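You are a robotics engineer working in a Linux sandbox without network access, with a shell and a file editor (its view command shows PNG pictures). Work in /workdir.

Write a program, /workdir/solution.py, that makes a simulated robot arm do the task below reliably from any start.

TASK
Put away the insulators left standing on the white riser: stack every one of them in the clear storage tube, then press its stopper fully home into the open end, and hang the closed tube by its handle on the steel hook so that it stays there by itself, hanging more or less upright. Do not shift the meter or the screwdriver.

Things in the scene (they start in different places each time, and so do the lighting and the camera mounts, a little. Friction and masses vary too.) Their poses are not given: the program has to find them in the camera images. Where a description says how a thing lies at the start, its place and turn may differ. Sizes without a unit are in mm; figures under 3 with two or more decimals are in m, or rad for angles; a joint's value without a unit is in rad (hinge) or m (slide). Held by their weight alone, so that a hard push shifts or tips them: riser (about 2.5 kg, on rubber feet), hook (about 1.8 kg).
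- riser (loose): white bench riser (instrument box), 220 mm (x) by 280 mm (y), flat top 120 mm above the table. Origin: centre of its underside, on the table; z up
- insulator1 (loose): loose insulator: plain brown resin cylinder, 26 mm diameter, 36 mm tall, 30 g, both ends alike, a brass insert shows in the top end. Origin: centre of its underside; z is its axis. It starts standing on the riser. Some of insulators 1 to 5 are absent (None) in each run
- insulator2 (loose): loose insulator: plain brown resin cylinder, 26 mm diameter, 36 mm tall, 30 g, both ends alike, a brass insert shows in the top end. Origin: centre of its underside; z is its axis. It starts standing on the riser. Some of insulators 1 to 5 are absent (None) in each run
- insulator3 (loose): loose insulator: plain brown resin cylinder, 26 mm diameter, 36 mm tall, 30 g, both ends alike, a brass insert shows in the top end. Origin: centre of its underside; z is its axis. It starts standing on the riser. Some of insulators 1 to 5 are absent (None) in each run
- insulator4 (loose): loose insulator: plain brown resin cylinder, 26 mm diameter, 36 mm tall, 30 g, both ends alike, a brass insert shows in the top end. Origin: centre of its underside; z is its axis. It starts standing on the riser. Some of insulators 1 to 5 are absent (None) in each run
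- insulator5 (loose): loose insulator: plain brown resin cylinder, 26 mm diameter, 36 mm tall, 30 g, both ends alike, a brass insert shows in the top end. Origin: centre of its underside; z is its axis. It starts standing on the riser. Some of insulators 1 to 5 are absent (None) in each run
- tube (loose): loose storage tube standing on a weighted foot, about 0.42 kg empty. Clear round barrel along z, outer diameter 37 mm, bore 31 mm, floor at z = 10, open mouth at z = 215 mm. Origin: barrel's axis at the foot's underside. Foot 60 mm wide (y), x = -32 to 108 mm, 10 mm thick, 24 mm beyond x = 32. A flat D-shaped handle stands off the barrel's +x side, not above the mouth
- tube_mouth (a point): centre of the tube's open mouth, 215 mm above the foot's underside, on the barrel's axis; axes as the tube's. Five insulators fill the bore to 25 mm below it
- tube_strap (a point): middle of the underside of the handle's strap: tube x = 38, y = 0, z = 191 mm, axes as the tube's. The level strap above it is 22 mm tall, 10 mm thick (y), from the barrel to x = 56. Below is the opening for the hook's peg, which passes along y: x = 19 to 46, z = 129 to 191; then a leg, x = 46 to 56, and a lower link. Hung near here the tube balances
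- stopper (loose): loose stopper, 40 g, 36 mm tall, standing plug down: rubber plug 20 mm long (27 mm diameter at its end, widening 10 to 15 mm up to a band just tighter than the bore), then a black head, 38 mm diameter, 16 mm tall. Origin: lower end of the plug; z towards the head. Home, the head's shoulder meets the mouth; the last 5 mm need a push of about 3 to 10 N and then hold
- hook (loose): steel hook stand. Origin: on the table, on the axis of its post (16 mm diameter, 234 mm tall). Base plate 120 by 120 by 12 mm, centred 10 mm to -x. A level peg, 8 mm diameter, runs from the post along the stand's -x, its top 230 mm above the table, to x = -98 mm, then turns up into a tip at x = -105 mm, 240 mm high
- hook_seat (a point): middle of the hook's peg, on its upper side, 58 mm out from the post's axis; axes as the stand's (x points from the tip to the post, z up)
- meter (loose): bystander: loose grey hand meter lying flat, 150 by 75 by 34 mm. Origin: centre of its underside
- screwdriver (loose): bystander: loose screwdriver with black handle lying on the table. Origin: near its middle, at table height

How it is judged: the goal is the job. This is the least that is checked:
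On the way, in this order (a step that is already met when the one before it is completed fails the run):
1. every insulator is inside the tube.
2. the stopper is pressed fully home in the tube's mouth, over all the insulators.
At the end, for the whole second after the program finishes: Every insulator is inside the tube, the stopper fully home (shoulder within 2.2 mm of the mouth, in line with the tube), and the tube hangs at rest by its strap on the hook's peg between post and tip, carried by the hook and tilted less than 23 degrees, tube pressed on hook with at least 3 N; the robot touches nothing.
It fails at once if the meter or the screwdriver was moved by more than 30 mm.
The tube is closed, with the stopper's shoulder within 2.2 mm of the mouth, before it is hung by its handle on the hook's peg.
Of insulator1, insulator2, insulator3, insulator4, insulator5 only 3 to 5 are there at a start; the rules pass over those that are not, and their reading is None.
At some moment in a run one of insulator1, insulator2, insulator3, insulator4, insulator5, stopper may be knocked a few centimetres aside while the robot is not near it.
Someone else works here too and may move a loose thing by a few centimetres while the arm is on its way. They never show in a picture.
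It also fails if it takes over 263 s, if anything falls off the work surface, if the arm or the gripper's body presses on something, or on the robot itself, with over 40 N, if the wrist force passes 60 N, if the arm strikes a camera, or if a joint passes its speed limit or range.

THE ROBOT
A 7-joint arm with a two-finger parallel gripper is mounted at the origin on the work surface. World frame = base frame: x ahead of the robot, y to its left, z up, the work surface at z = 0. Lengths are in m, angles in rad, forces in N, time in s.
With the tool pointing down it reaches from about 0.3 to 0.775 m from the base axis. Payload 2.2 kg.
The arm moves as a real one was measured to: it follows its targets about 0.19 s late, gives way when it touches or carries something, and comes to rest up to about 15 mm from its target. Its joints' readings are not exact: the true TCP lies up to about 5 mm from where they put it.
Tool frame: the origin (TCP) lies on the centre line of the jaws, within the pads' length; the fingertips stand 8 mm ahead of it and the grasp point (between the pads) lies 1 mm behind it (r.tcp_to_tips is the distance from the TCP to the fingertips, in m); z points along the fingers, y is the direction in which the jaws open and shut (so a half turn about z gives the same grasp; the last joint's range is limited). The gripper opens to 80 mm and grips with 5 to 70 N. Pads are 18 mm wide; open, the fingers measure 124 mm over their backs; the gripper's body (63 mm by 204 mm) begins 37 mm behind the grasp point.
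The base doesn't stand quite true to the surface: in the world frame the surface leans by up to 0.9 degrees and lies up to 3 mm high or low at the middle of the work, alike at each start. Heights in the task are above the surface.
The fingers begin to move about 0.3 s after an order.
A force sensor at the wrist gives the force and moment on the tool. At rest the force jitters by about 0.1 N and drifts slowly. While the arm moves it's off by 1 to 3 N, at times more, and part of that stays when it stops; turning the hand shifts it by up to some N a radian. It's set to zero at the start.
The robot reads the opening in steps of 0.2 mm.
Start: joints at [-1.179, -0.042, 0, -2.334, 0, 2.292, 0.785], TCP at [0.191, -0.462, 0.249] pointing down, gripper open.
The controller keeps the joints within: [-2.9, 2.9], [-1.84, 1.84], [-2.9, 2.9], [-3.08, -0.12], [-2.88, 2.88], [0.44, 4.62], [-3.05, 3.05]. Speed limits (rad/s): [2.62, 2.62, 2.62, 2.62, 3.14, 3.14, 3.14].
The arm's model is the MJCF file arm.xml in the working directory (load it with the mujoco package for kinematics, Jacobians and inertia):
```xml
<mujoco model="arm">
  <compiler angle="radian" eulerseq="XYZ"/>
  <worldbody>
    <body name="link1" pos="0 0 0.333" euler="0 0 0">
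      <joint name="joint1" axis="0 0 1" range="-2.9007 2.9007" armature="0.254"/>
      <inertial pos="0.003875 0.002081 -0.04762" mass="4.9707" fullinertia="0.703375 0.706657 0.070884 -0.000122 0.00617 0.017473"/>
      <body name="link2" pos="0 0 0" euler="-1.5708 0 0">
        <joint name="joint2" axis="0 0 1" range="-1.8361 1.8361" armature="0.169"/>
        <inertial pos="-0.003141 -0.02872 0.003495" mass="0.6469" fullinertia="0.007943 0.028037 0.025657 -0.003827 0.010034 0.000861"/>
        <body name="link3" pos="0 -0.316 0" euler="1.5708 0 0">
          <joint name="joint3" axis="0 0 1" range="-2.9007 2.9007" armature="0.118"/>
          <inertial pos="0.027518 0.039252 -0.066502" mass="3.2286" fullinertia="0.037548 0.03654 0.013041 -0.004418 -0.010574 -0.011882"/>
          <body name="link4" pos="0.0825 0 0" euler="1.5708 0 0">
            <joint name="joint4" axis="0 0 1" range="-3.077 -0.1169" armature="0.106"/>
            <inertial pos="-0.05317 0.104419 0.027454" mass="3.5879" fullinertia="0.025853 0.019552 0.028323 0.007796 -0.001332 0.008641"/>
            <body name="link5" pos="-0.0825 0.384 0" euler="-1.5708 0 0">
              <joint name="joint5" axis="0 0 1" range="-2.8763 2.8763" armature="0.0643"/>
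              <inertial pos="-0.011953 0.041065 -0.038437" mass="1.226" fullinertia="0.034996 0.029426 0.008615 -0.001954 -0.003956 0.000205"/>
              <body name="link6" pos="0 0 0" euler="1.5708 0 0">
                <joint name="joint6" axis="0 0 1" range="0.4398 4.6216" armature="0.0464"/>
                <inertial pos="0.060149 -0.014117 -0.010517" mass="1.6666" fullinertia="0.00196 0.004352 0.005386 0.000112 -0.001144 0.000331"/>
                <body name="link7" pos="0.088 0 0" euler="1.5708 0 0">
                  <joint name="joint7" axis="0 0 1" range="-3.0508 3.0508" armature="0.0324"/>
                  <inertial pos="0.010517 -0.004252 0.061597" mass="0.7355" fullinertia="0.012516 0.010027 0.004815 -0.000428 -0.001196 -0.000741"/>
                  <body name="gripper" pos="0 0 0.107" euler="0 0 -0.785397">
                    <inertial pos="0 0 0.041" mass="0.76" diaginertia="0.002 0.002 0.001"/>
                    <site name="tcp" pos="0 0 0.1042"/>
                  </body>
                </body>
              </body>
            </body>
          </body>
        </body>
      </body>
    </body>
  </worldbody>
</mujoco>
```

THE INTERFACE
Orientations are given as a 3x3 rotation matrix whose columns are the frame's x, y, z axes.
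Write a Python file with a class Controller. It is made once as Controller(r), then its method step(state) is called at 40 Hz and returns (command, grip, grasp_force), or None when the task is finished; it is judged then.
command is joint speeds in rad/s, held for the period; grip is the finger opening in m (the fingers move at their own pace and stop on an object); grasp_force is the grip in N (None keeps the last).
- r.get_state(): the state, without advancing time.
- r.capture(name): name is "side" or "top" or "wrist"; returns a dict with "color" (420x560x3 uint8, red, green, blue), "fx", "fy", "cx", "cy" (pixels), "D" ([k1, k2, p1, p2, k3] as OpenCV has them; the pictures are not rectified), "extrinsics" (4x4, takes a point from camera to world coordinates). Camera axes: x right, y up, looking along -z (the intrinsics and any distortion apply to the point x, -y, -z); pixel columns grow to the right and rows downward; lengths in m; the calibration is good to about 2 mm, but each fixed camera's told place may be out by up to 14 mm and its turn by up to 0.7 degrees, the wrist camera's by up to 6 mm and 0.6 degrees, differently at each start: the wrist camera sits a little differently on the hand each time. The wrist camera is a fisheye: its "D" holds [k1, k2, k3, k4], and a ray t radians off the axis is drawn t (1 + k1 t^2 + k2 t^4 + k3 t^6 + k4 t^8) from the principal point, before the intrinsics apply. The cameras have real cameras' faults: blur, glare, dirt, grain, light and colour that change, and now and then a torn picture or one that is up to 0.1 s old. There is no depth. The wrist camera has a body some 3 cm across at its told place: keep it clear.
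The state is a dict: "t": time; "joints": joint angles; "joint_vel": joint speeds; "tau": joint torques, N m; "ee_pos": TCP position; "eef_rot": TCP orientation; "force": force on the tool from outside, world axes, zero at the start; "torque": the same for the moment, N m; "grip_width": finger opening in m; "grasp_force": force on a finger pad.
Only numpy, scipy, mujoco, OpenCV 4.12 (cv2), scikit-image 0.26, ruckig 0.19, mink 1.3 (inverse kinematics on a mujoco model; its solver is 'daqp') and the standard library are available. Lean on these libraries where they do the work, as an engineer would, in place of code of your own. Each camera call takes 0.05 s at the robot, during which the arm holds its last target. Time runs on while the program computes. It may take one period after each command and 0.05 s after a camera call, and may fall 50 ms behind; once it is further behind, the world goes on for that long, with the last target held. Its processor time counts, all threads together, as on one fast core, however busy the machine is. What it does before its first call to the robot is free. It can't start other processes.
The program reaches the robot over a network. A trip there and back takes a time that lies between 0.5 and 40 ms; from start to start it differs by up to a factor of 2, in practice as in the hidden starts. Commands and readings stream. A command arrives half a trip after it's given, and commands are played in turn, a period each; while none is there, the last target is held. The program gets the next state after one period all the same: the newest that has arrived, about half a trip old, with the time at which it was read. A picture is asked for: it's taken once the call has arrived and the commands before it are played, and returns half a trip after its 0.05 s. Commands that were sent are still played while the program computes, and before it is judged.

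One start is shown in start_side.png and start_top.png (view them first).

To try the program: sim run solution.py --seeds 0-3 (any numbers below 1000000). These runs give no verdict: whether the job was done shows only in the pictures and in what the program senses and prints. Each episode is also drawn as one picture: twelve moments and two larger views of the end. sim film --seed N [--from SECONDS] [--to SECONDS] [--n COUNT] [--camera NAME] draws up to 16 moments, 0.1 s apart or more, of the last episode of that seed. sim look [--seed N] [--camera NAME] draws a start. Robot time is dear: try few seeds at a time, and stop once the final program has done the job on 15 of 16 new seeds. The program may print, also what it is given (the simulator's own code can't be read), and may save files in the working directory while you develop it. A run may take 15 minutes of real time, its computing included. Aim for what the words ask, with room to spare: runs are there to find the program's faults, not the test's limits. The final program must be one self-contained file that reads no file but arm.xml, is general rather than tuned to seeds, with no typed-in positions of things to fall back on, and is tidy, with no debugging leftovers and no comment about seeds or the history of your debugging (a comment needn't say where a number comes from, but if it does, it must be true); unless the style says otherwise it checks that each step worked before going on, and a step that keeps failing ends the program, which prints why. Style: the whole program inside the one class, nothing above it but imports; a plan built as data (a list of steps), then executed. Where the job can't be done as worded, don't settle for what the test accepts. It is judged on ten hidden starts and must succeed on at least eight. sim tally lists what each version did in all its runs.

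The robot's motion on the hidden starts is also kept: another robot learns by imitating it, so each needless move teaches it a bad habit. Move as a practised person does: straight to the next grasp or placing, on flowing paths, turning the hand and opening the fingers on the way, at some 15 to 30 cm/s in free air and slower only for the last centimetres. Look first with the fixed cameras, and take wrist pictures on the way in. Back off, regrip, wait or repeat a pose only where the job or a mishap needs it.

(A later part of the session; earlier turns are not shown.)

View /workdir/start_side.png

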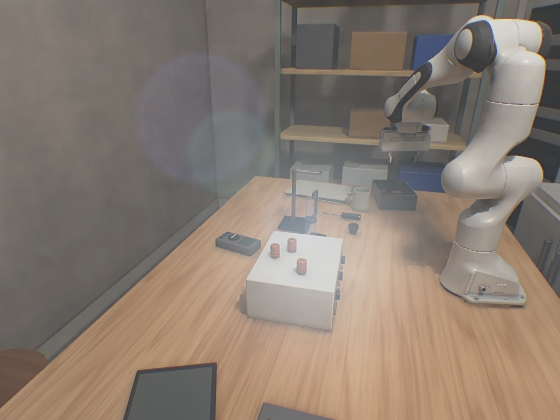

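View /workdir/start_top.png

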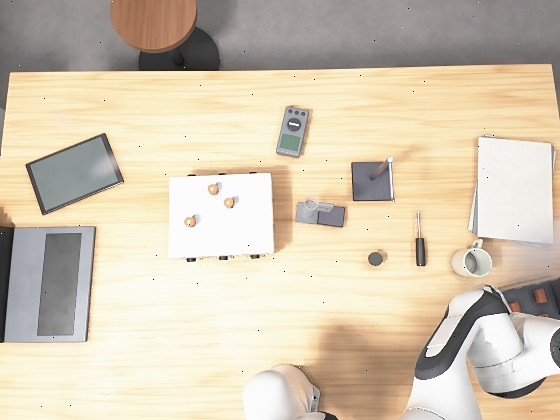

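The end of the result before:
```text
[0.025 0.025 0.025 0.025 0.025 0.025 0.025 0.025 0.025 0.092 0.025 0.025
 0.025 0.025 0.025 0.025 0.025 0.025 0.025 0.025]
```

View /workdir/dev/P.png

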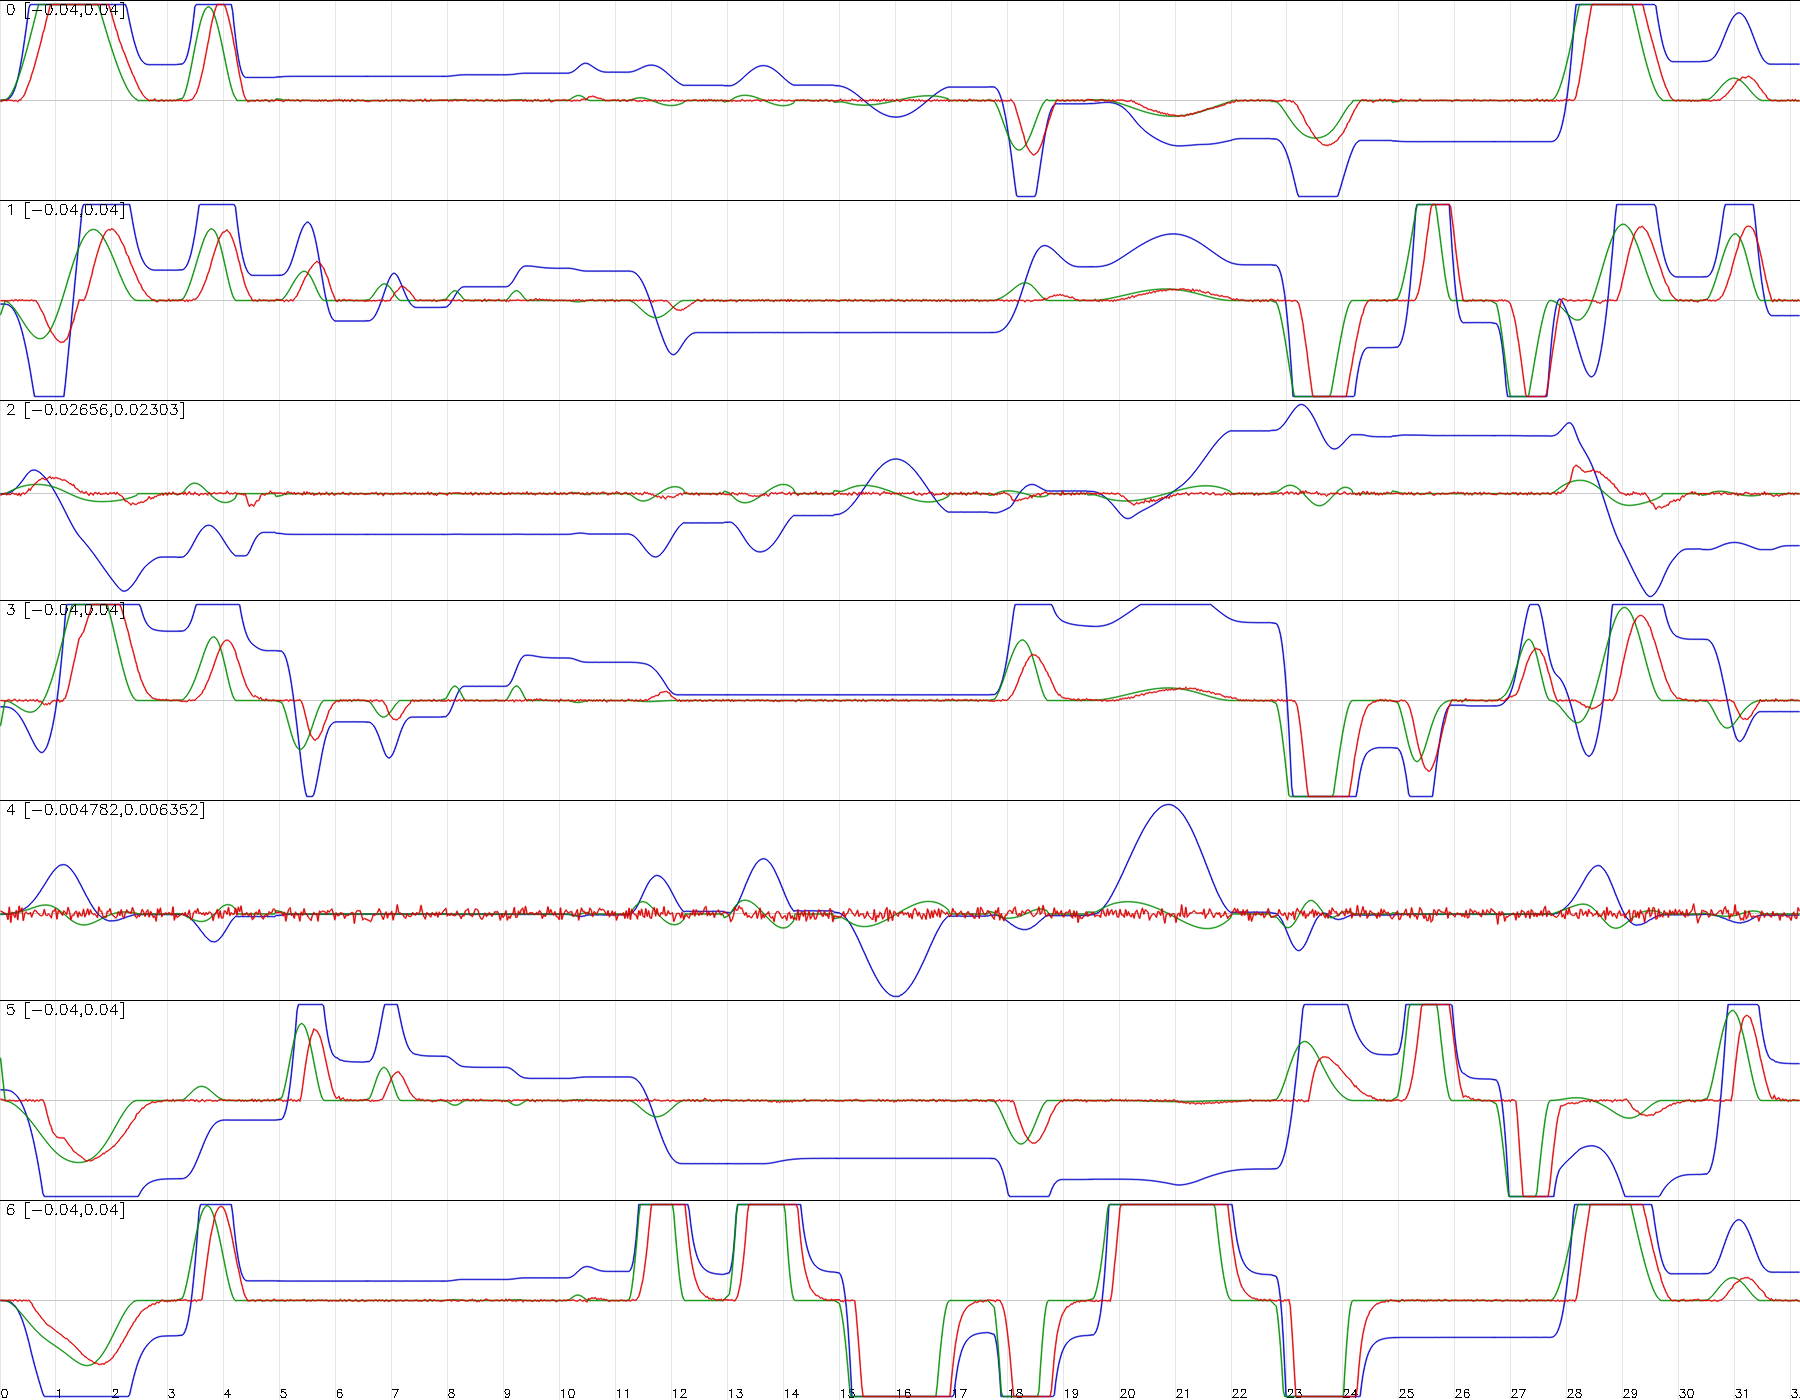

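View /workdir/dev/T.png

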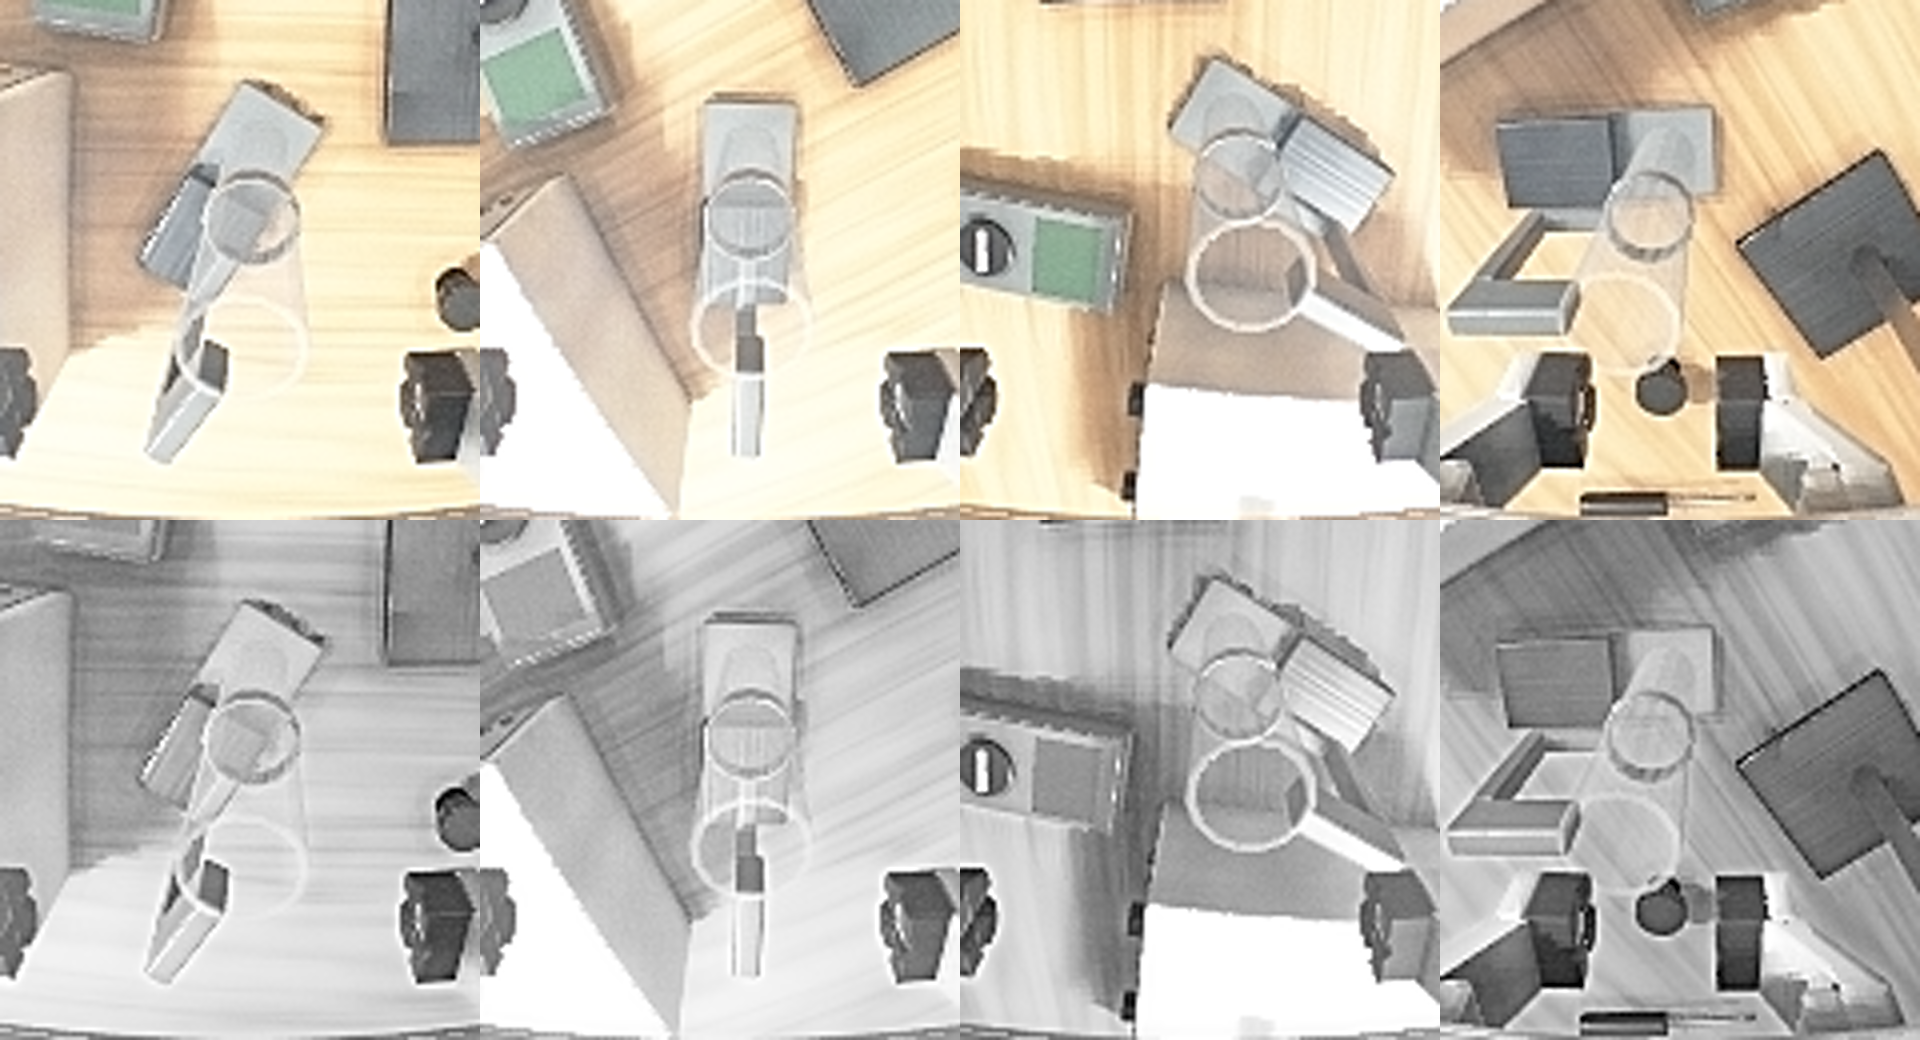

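```bash
cd /workdir/dev; cat > ident.py <<'E'
from geo import *
from plot import plot
import mujoco,sys
np.set_printoptions(precision=3,suppress=True,linewidth=160)
log,fr=pickle.load(open('explore.pkl','rb'))
t=np.array([l['t'] for l in log]); q=np.array([l['joints'] for l in log]); qc=np.array([l['qc'] for l in log]); qd=np.array([l['joint_vel'] for l in log]); tau=np.array([l['tau'] for l in log])
m=mujoco.MjModel.from_xml_path('../arm.xml'); d=mujoco.MjData(m)
from scipy.signal import savgol_filter
qdd=savgol_filter(qd,7,2,deriv=1,delta=.025,axis=0)
G=[];Js=[];I=[]
for a,b,c in zip(q,qd,qdd):
    d.qpos[:]=a; d.qvel[:]=b; mujoco.mj_forward(m,d); G.append(d.qfrc_bias.copy())
    J=np.zeros((6,7)); mujoco.mj_jacSite(m,d,J[:3],J[3:],0); Js.append(J); r=np.zeros(7); mujoco.mj_mulM(m,d,r,c); I.append(r)
G=np.array(G);Js=np.array(Js);I=np.array(I)
u=tau-G
for off in (0,-0.1042):
 for dl in (0.0,0.025,0.04,0.05,0.06,0.075,0.1):
  e=np.array([np.interp(t-dl,t,qc[:,j]) for j in range(7)]).T-q
  rows=[];y=[]
  for k in range(len(t)):
    Jr=Js[k][3:]; Jp=Js[k][:3]+np.cross(Jr.T,[0,0,-off]).T
    A=np.c_[np.diag(e[k]),Jp.T@Jp@e[k],Jr.T@Jr@e[k],-np.diag(qd[k]),-Jp.T@Jp@qd[k],-Jr.T@Jr@qd[k],np.eye(7)]
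    rows.append(A);y.append(u[k])
  A=np.vstack(rows);y=np.concatenate(y); x=np.linalg.lstsq(A,y)[0]; print(off,dl,(A@x-y).reshape(-1,7).std(0),'\n   ',x)
plot([np.c_[u[:,j],u[:,j]-I[:,j],np.clip(qd[:,j]*10,-1,1)] for j in range(7)],t,'P.png')
E
python ident.py
```

View /workdir/dev/P.png

```text
0 0.0 [0.311 0.473 0.223 0.368 0.124 0.275 0.226] 
    [ 37.916  32.214  46.235  12.053  20.981  21.653   2.064 142.011   1.886   9.399   6.472   4.053   3.444   1.048   3.603   0.397  20.876   0.343  -0.18
  -1.184  -0.158   0.801  -0.02    0.089   0.053]
0 0.025 [0.265 0.402 0.199 0.325 0.123 0.23  0.22 ] 
    [ 41.108  34.938  46.303  14.232  22.174  23.99    3.064 178.348   2.254   9.154   6.823   4.285   4.039   0.587   3.816   0.579  24.706   0.382  -0.176
  -1.102  -0.149   0.723  -0.018   0.099   0.055]
0 0.04 [0.238 0.356 0.185 0.297 0.123 0.205 0.215] 
    [ 42.626  36.512  46.316  15.521  23.236  25.27    3.899 204.786   2.494   8.831   6.972   4.272   4.36    0.28    3.852   0.714  27.04    0.402  -0.172
  -1.044  -0.142   0.669  -0.017   0.102   0.056]
0 0.05 [0.219 0.322 0.174 0.276 0.122 0.19  0.212] 
    [ 43.542  37.52   46.278  16.35   24.158  26.081   4.598 225.568   2.666   8.56    7.058   4.101   4.562   0.039   3.849   0.819  28.773   0.414  -0.169
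  -0.998  -0.136   0.628  -0.016   0.102   0.057]
0 0.06 [0.203 0.289 0.165 0.257 0.121 0.18  0.209] 
    [ 44.238  38.494  46.245  17.077  25.191  26.783   5.321 246.94    2.846   8.222   7.106   3.868   4.717  -0.183   3.795   0.915  30.191   0.425  -0.165
  -0.952  -0.131   0.587  -0.015   0.101   0.057]
0 0.075 [0.18  0.238 0.15  0.229 0.119 0.173 0.204] 
    [ 45.109  39.885  46.102  17.966  27.139  27.724   6.493 283.8     3.135   7.633   7.16    3.122   4.895  -0.567   3.666   1.047  32.369   0.439  -0.158
  -0.872  -0.12    0.519  -0.013   0.096   0.059]
0 0.1 [0.163 0.181 0.139 0.206 0.114 0.187 0.204] 
    [ 45.834  42.075  45.711  18.51   31.086  28.799   7.704 348.902   3.646   6.433   7.127   0.935   4.905  -1.166   3.271   1.071  34.219   0.447  -0.145
  -0.733  -0.1     0.409  -0.009   0.082   0.06 ]
-0.1042 0.0 [0.308 0.457 0.218 0.33  0.099 0.281 0.226] 
    [ 34.724  27.348  48.038  13.92   31.679  21.776   1.708 155.793   2.31    8.765   5.734   7.271   3.865   1.741   3.598   0.287  23.229   0.472  -0.175
  -1.181  -0.163   0.777  -0.007   0.101   0.052]
-0.1042 0.025 [0.26  0.383 0.192 0.279 0.095 0.228 0.221] 
    [ 37.529  28.788  48.266  16.558  32.582  24.16    2.364 195.476   3.091   8.498   5.955   7.518   4.536   1.504   3.81    0.397  27.386   0.599  -0.171
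  -1.098  -0.153   0.693  -0.006   0.113   0.052]
-0.1042 0.04 [0.231 0.334 0.176 0.243 0.092 0.194 0.216] 
    [ 38.824  29.402  48.388  18.188  33.28   25.428   2.883 224.338   3.724   8.175   6.021   7.509   4.906   1.337   3.836   0.473  29.9     0.693  -0.167
  -1.039  -0.146   0.634  -0.006   0.116   0.052]
-0.1042 0.05 [0.211 0.299 0.164 0.216 0.09  0.17  0.213] 
    [ 39.589  29.637  48.427  19.299  33.801  26.199   3.295 247.04    4.259   7.905   6.044   7.324   5.148   1.196   3.819   0.529  31.761   0.769  -0.164
  -0.993  -0.14    0.589  -0.006   0.117   0.052]
-0.1042 0.06 [0.193 0.265 0.153 0.188 0.088 0.146 0.21 ] 
    [ 40.139  29.798  48.478  20.317  34.419  26.835   3.701 270.413   4.849   7.575   6.039   7.077   5.337   1.057   3.747   0.575  33.274   0.846  -0.16
  -0.946  -0.134   0.544  -0.005   0.116   0.052]
-0.1042 0.075 [0.166 0.211 0.138 0.143 0.085 0.11  0.206] 
    [ 40.773  29.745  48.484  21.728  35.523  27.613   4.278 310.831   5.921   6.998   6.006   6.263   5.572   0.786   3.581   0.623  35.596   0.974  -0.154
  -0.866  -0.123   0.47   -0.005   0.111   0.052]
-0.1042 0.1 [0.145 0.157 0.132 0.093 0.08  0.058 0.208] 
    [ 41.019  29.322  48.459  23.145  37.98   28.359   4.425 382.466   7.829   5.82    5.888   3.832   5.644   0.271   3.12    0.534  37.535   1.137  -0.141
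  -0.725  -0.103   0.347  -0.004   0.095   0.051]
```

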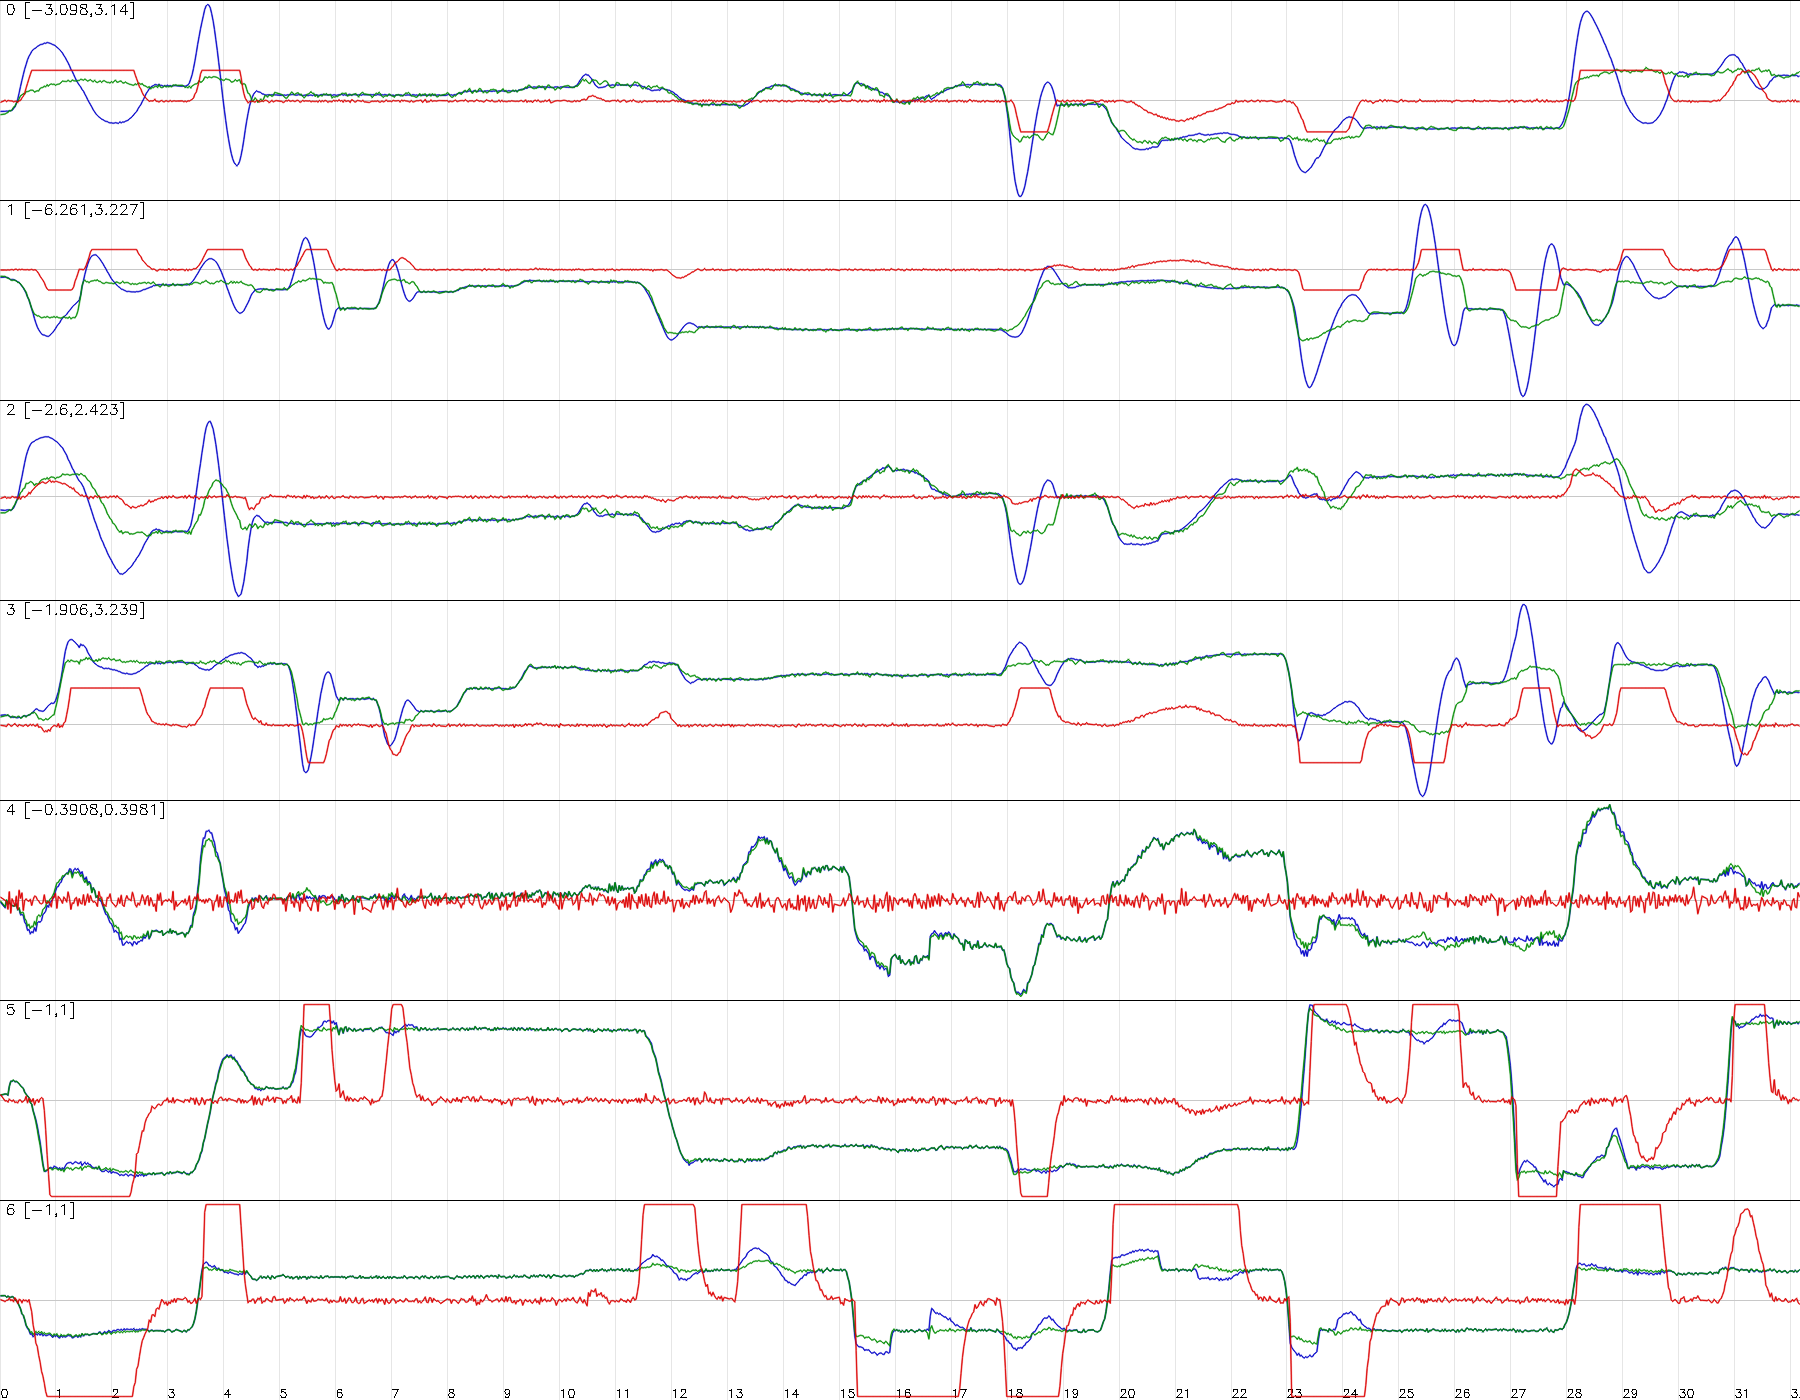

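```bash
cd /workdir/dev; sed -i '/^for off in/,$d' ident.py; cat >> ident.py <<'E'
ok=(np.abs(qd[:,6])<1.0)&~((t>15)&(t<17.3))&~((t>19.5)&(t<22.3))&~((t>17.8)&(t<19))&~((t>22.9)&(t<24.5))&~((t>11.3)&(t<14.5))
tt=np.arange(0,t[-1],.001)
from scipy.signal import lfilter
def tgt(dl,lp):
    # qc[k] reached at t[k]+.025
    T=np.c_[t,t+.025].ravel()+np.tile([1e-5,0],len(t)); prev=np.vstack([q[:1],qc[:-1]]); Q=np.stack([prev,qc],1).reshape(-1,7)
    x=np.array([np.interp(tt-dl,T,Q[:,j]) for j in range(7)]).T
    if lp>0:
        a=np.exp(-.001/lp); x=lfilter([1-a],[1,-a],x-x[0],axis=0)+x[0]
    return np.array([np.interp(t,tt,x[:,j]) for j in range(7)]).T
off=-.1042
for dl,lp in [(.06,0),(.07,0),(.08,0),(.09,0),(.1,0),(.06,.02),(.04,.04),(.02,.06),(.05,.04),(.03,.06)]:
  e=tgt(dl,lp)-q
  rows=[];y=[]
  for k in range(len(t)):
    Jr=Js[k][3:]; Jp=Js[k][:3]+np.cross(Jr.T,[0,0,-off]).T
    A=np.c_[np.diag(e[k]),Jp.T@Jp@e[k],Jr.T@Jr@e[k],-np.diag(qd[k]),-Jp.T@Jp@qd[k],-Jr.T@Jr@qd[k],np.eye(7)]
    rows.append(A);y.append(u[k])
  A=np.array(rows);y=np.array(y); x=np.linalg.lstsq(np.vstack(A[ok]),y[ok].ravel())[0]; print(dl,lp,(A@x-y)[ok].std(0),'\n   ',x)
e=tgt(.08,0)-q
c=[]
for k in range(len(t)):
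    Jr=Js[k][3:]; Jp=Js[k][:3]+np.cross(Jr.T,[0,0,-off]).T
    c.append((np.diag([40,30,50,25,35,25,10])+400*Jp.T@Jp+15*Jr.T@Jr)@e[k]-(np.diag([4,6,5,5,3,2,1])+37*Jp.T@Jp+2*Jr.T@Jr)@qd[k])
c=np.array(c)
plot([np.c_[np.clip(c[:,j]-I[:,j],-2,2),np.clip(u[:,j]-c[:,j],-2,2),np.clip(qd[:,j]*10,-1,1)] for j in range(7)],t,'P.png')
for j in range(7):
    for s in (1,-1):
        k=ok&(s*qd[:,j]>.015)
        if k.sum()>5: print(j,s,np.median((c-I)[k,j]).round(2),np.std((c-I)[k,j]).round(2),k.sum())
E
python ident.py
```

View /workdir/dev/P.png

```text
0.06 0 [0.123 0.168 0.11  0.103 0.043 0.074 0.043] 
    [ 43.042  25.936  45.839  25.895  14.075  24.698  12.979 332.537  12.232   6.877   5.41    5.5     5.751  -1.463   2.951   1.786  35.466   2.082  -0.135
  -0.757  -0.119   0.364  -0.015   0.083   0.023]
0.07 0 [0.107 0.149 0.101 0.081 0.035 0.05  0.033] 
    [ 43.233  25.484  45.763  25.665  17.542  24.945  12.363 368.818  13.165   6.418   5.438   5.097   5.607  -1.583   2.777   1.608  37.089   2.055  -0.131
  -0.699  -0.111   0.319  -0.014   0.069   0.025]
0.08 0 [0.098 0.143 0.096 0.076 0.028 0.032 0.026] 
    [ 43.289  24.967  45.658  25.215  21.496  25.005  11.556 406.97   14.193   5.927   5.474   4.524   5.412  -1.705   2.562   1.416  38.262   2.019  -0.127
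  -0.637  -0.103   0.273  -0.012   0.053   0.028]
0.09 0 [0.099 0.155 0.096 0.094 0.022 0.031 0.023] 
    [ 43.227  24.408  45.523  24.554  25.82   24.888  10.58  446.395  15.308   5.41    5.52    3.786   5.17   -1.822   2.311   1.216  38.85    1.971  -0.122
  -0.574  -0.094   0.226  -0.01    0.036   0.03 ]
0.1 0 [0.113 0.186 0.105 0.13  0.018 0.047 0.026] 
    [ 43.065  23.727  45.323  23.635  30.938  24.579   9.365 489.002  16.585   4.865   5.588   2.687   4.887  -1.949   2.033   1.009  39.074   1.914  -0.116
  -0.505  -0.084   0.176  -0.007   0.017   0.032]
0.06 0.02 [0.099 0.145 0.097 0.075 0.029 0.034 0.027] 
    [ 43.257  25.184  45.7    25.303  20.598  25.022  11.732 400.271  13.992   5.958   5.456   4.763   5.409  -1.661   2.568   1.436  37.568   2.008  -0.128
  -0.648  -0.105   0.281  -0.012   0.056   0.027]
0.04 0.04 [0.103 0.151 0.098 0.076 0.032 0.039 0.029] 
    [ 43.179  25.737  45.764  25.491  18.93   25.051  12.093 385.978  13.56    5.976   5.415   5.241   5.369  -1.555   2.552   1.467  35.692   1.966  -0.13
  -0.672  -0.108   0.298  -0.013   0.063   0.027]
0.02 0.06 [0.113 0.162 0.102 0.084 0.037 0.05  0.034] 
    [ 43.035  26.634  45.804  25.791  16.809  25.059  12.625 362.732  12.863   5.998   5.354   5.829   5.304  -1.393   2.523   1.51   32.73    1.895  -0.131
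  -0.709  -0.113   0.326  -0.014   0.073   0.026]
0.05 0.04 [0.096 0.153 0.095 0.081 0.025 0.028 0.024] 
    [ 43.225  25.219  45.625  24.966  23.06   25.021  11.224 423.524  14.602   5.482   5.449   4.659   5.153  -1.665   2.318   1.275  36.283   1.917  -0.125
  -0.611  -0.1     0.253  -0.011   0.047   0.029]
0.03 0.06 [0.101 0.157 0.095 0.076 0.03  0.033 0.027] 
    [ 43.186  26.224  45.665  25.421  20.658  25.132  11.904 397.191  13.79    5.528   5.377   5.43    5.111  -1.489   2.307   1.331  33.183   1.842  -0.127
  -0.653  -0.105   0.284  -0.012   0.059   0.028]
0 1 1.31 0.46 226
1 1 0.16 0.12 238
1 -1 -2.13 0.23 64
2 1 0.8 0.1 67
2 -1 -0.72 0.1 48
3 1 1.43 0.16 180
3 -1 -0.27 0.16 103
5 1 0.81 0.1 119
5 -1 -0.87 0.13 139
6 1 0.34 0.07 134
6 -1 -0.4 0.03 100
```

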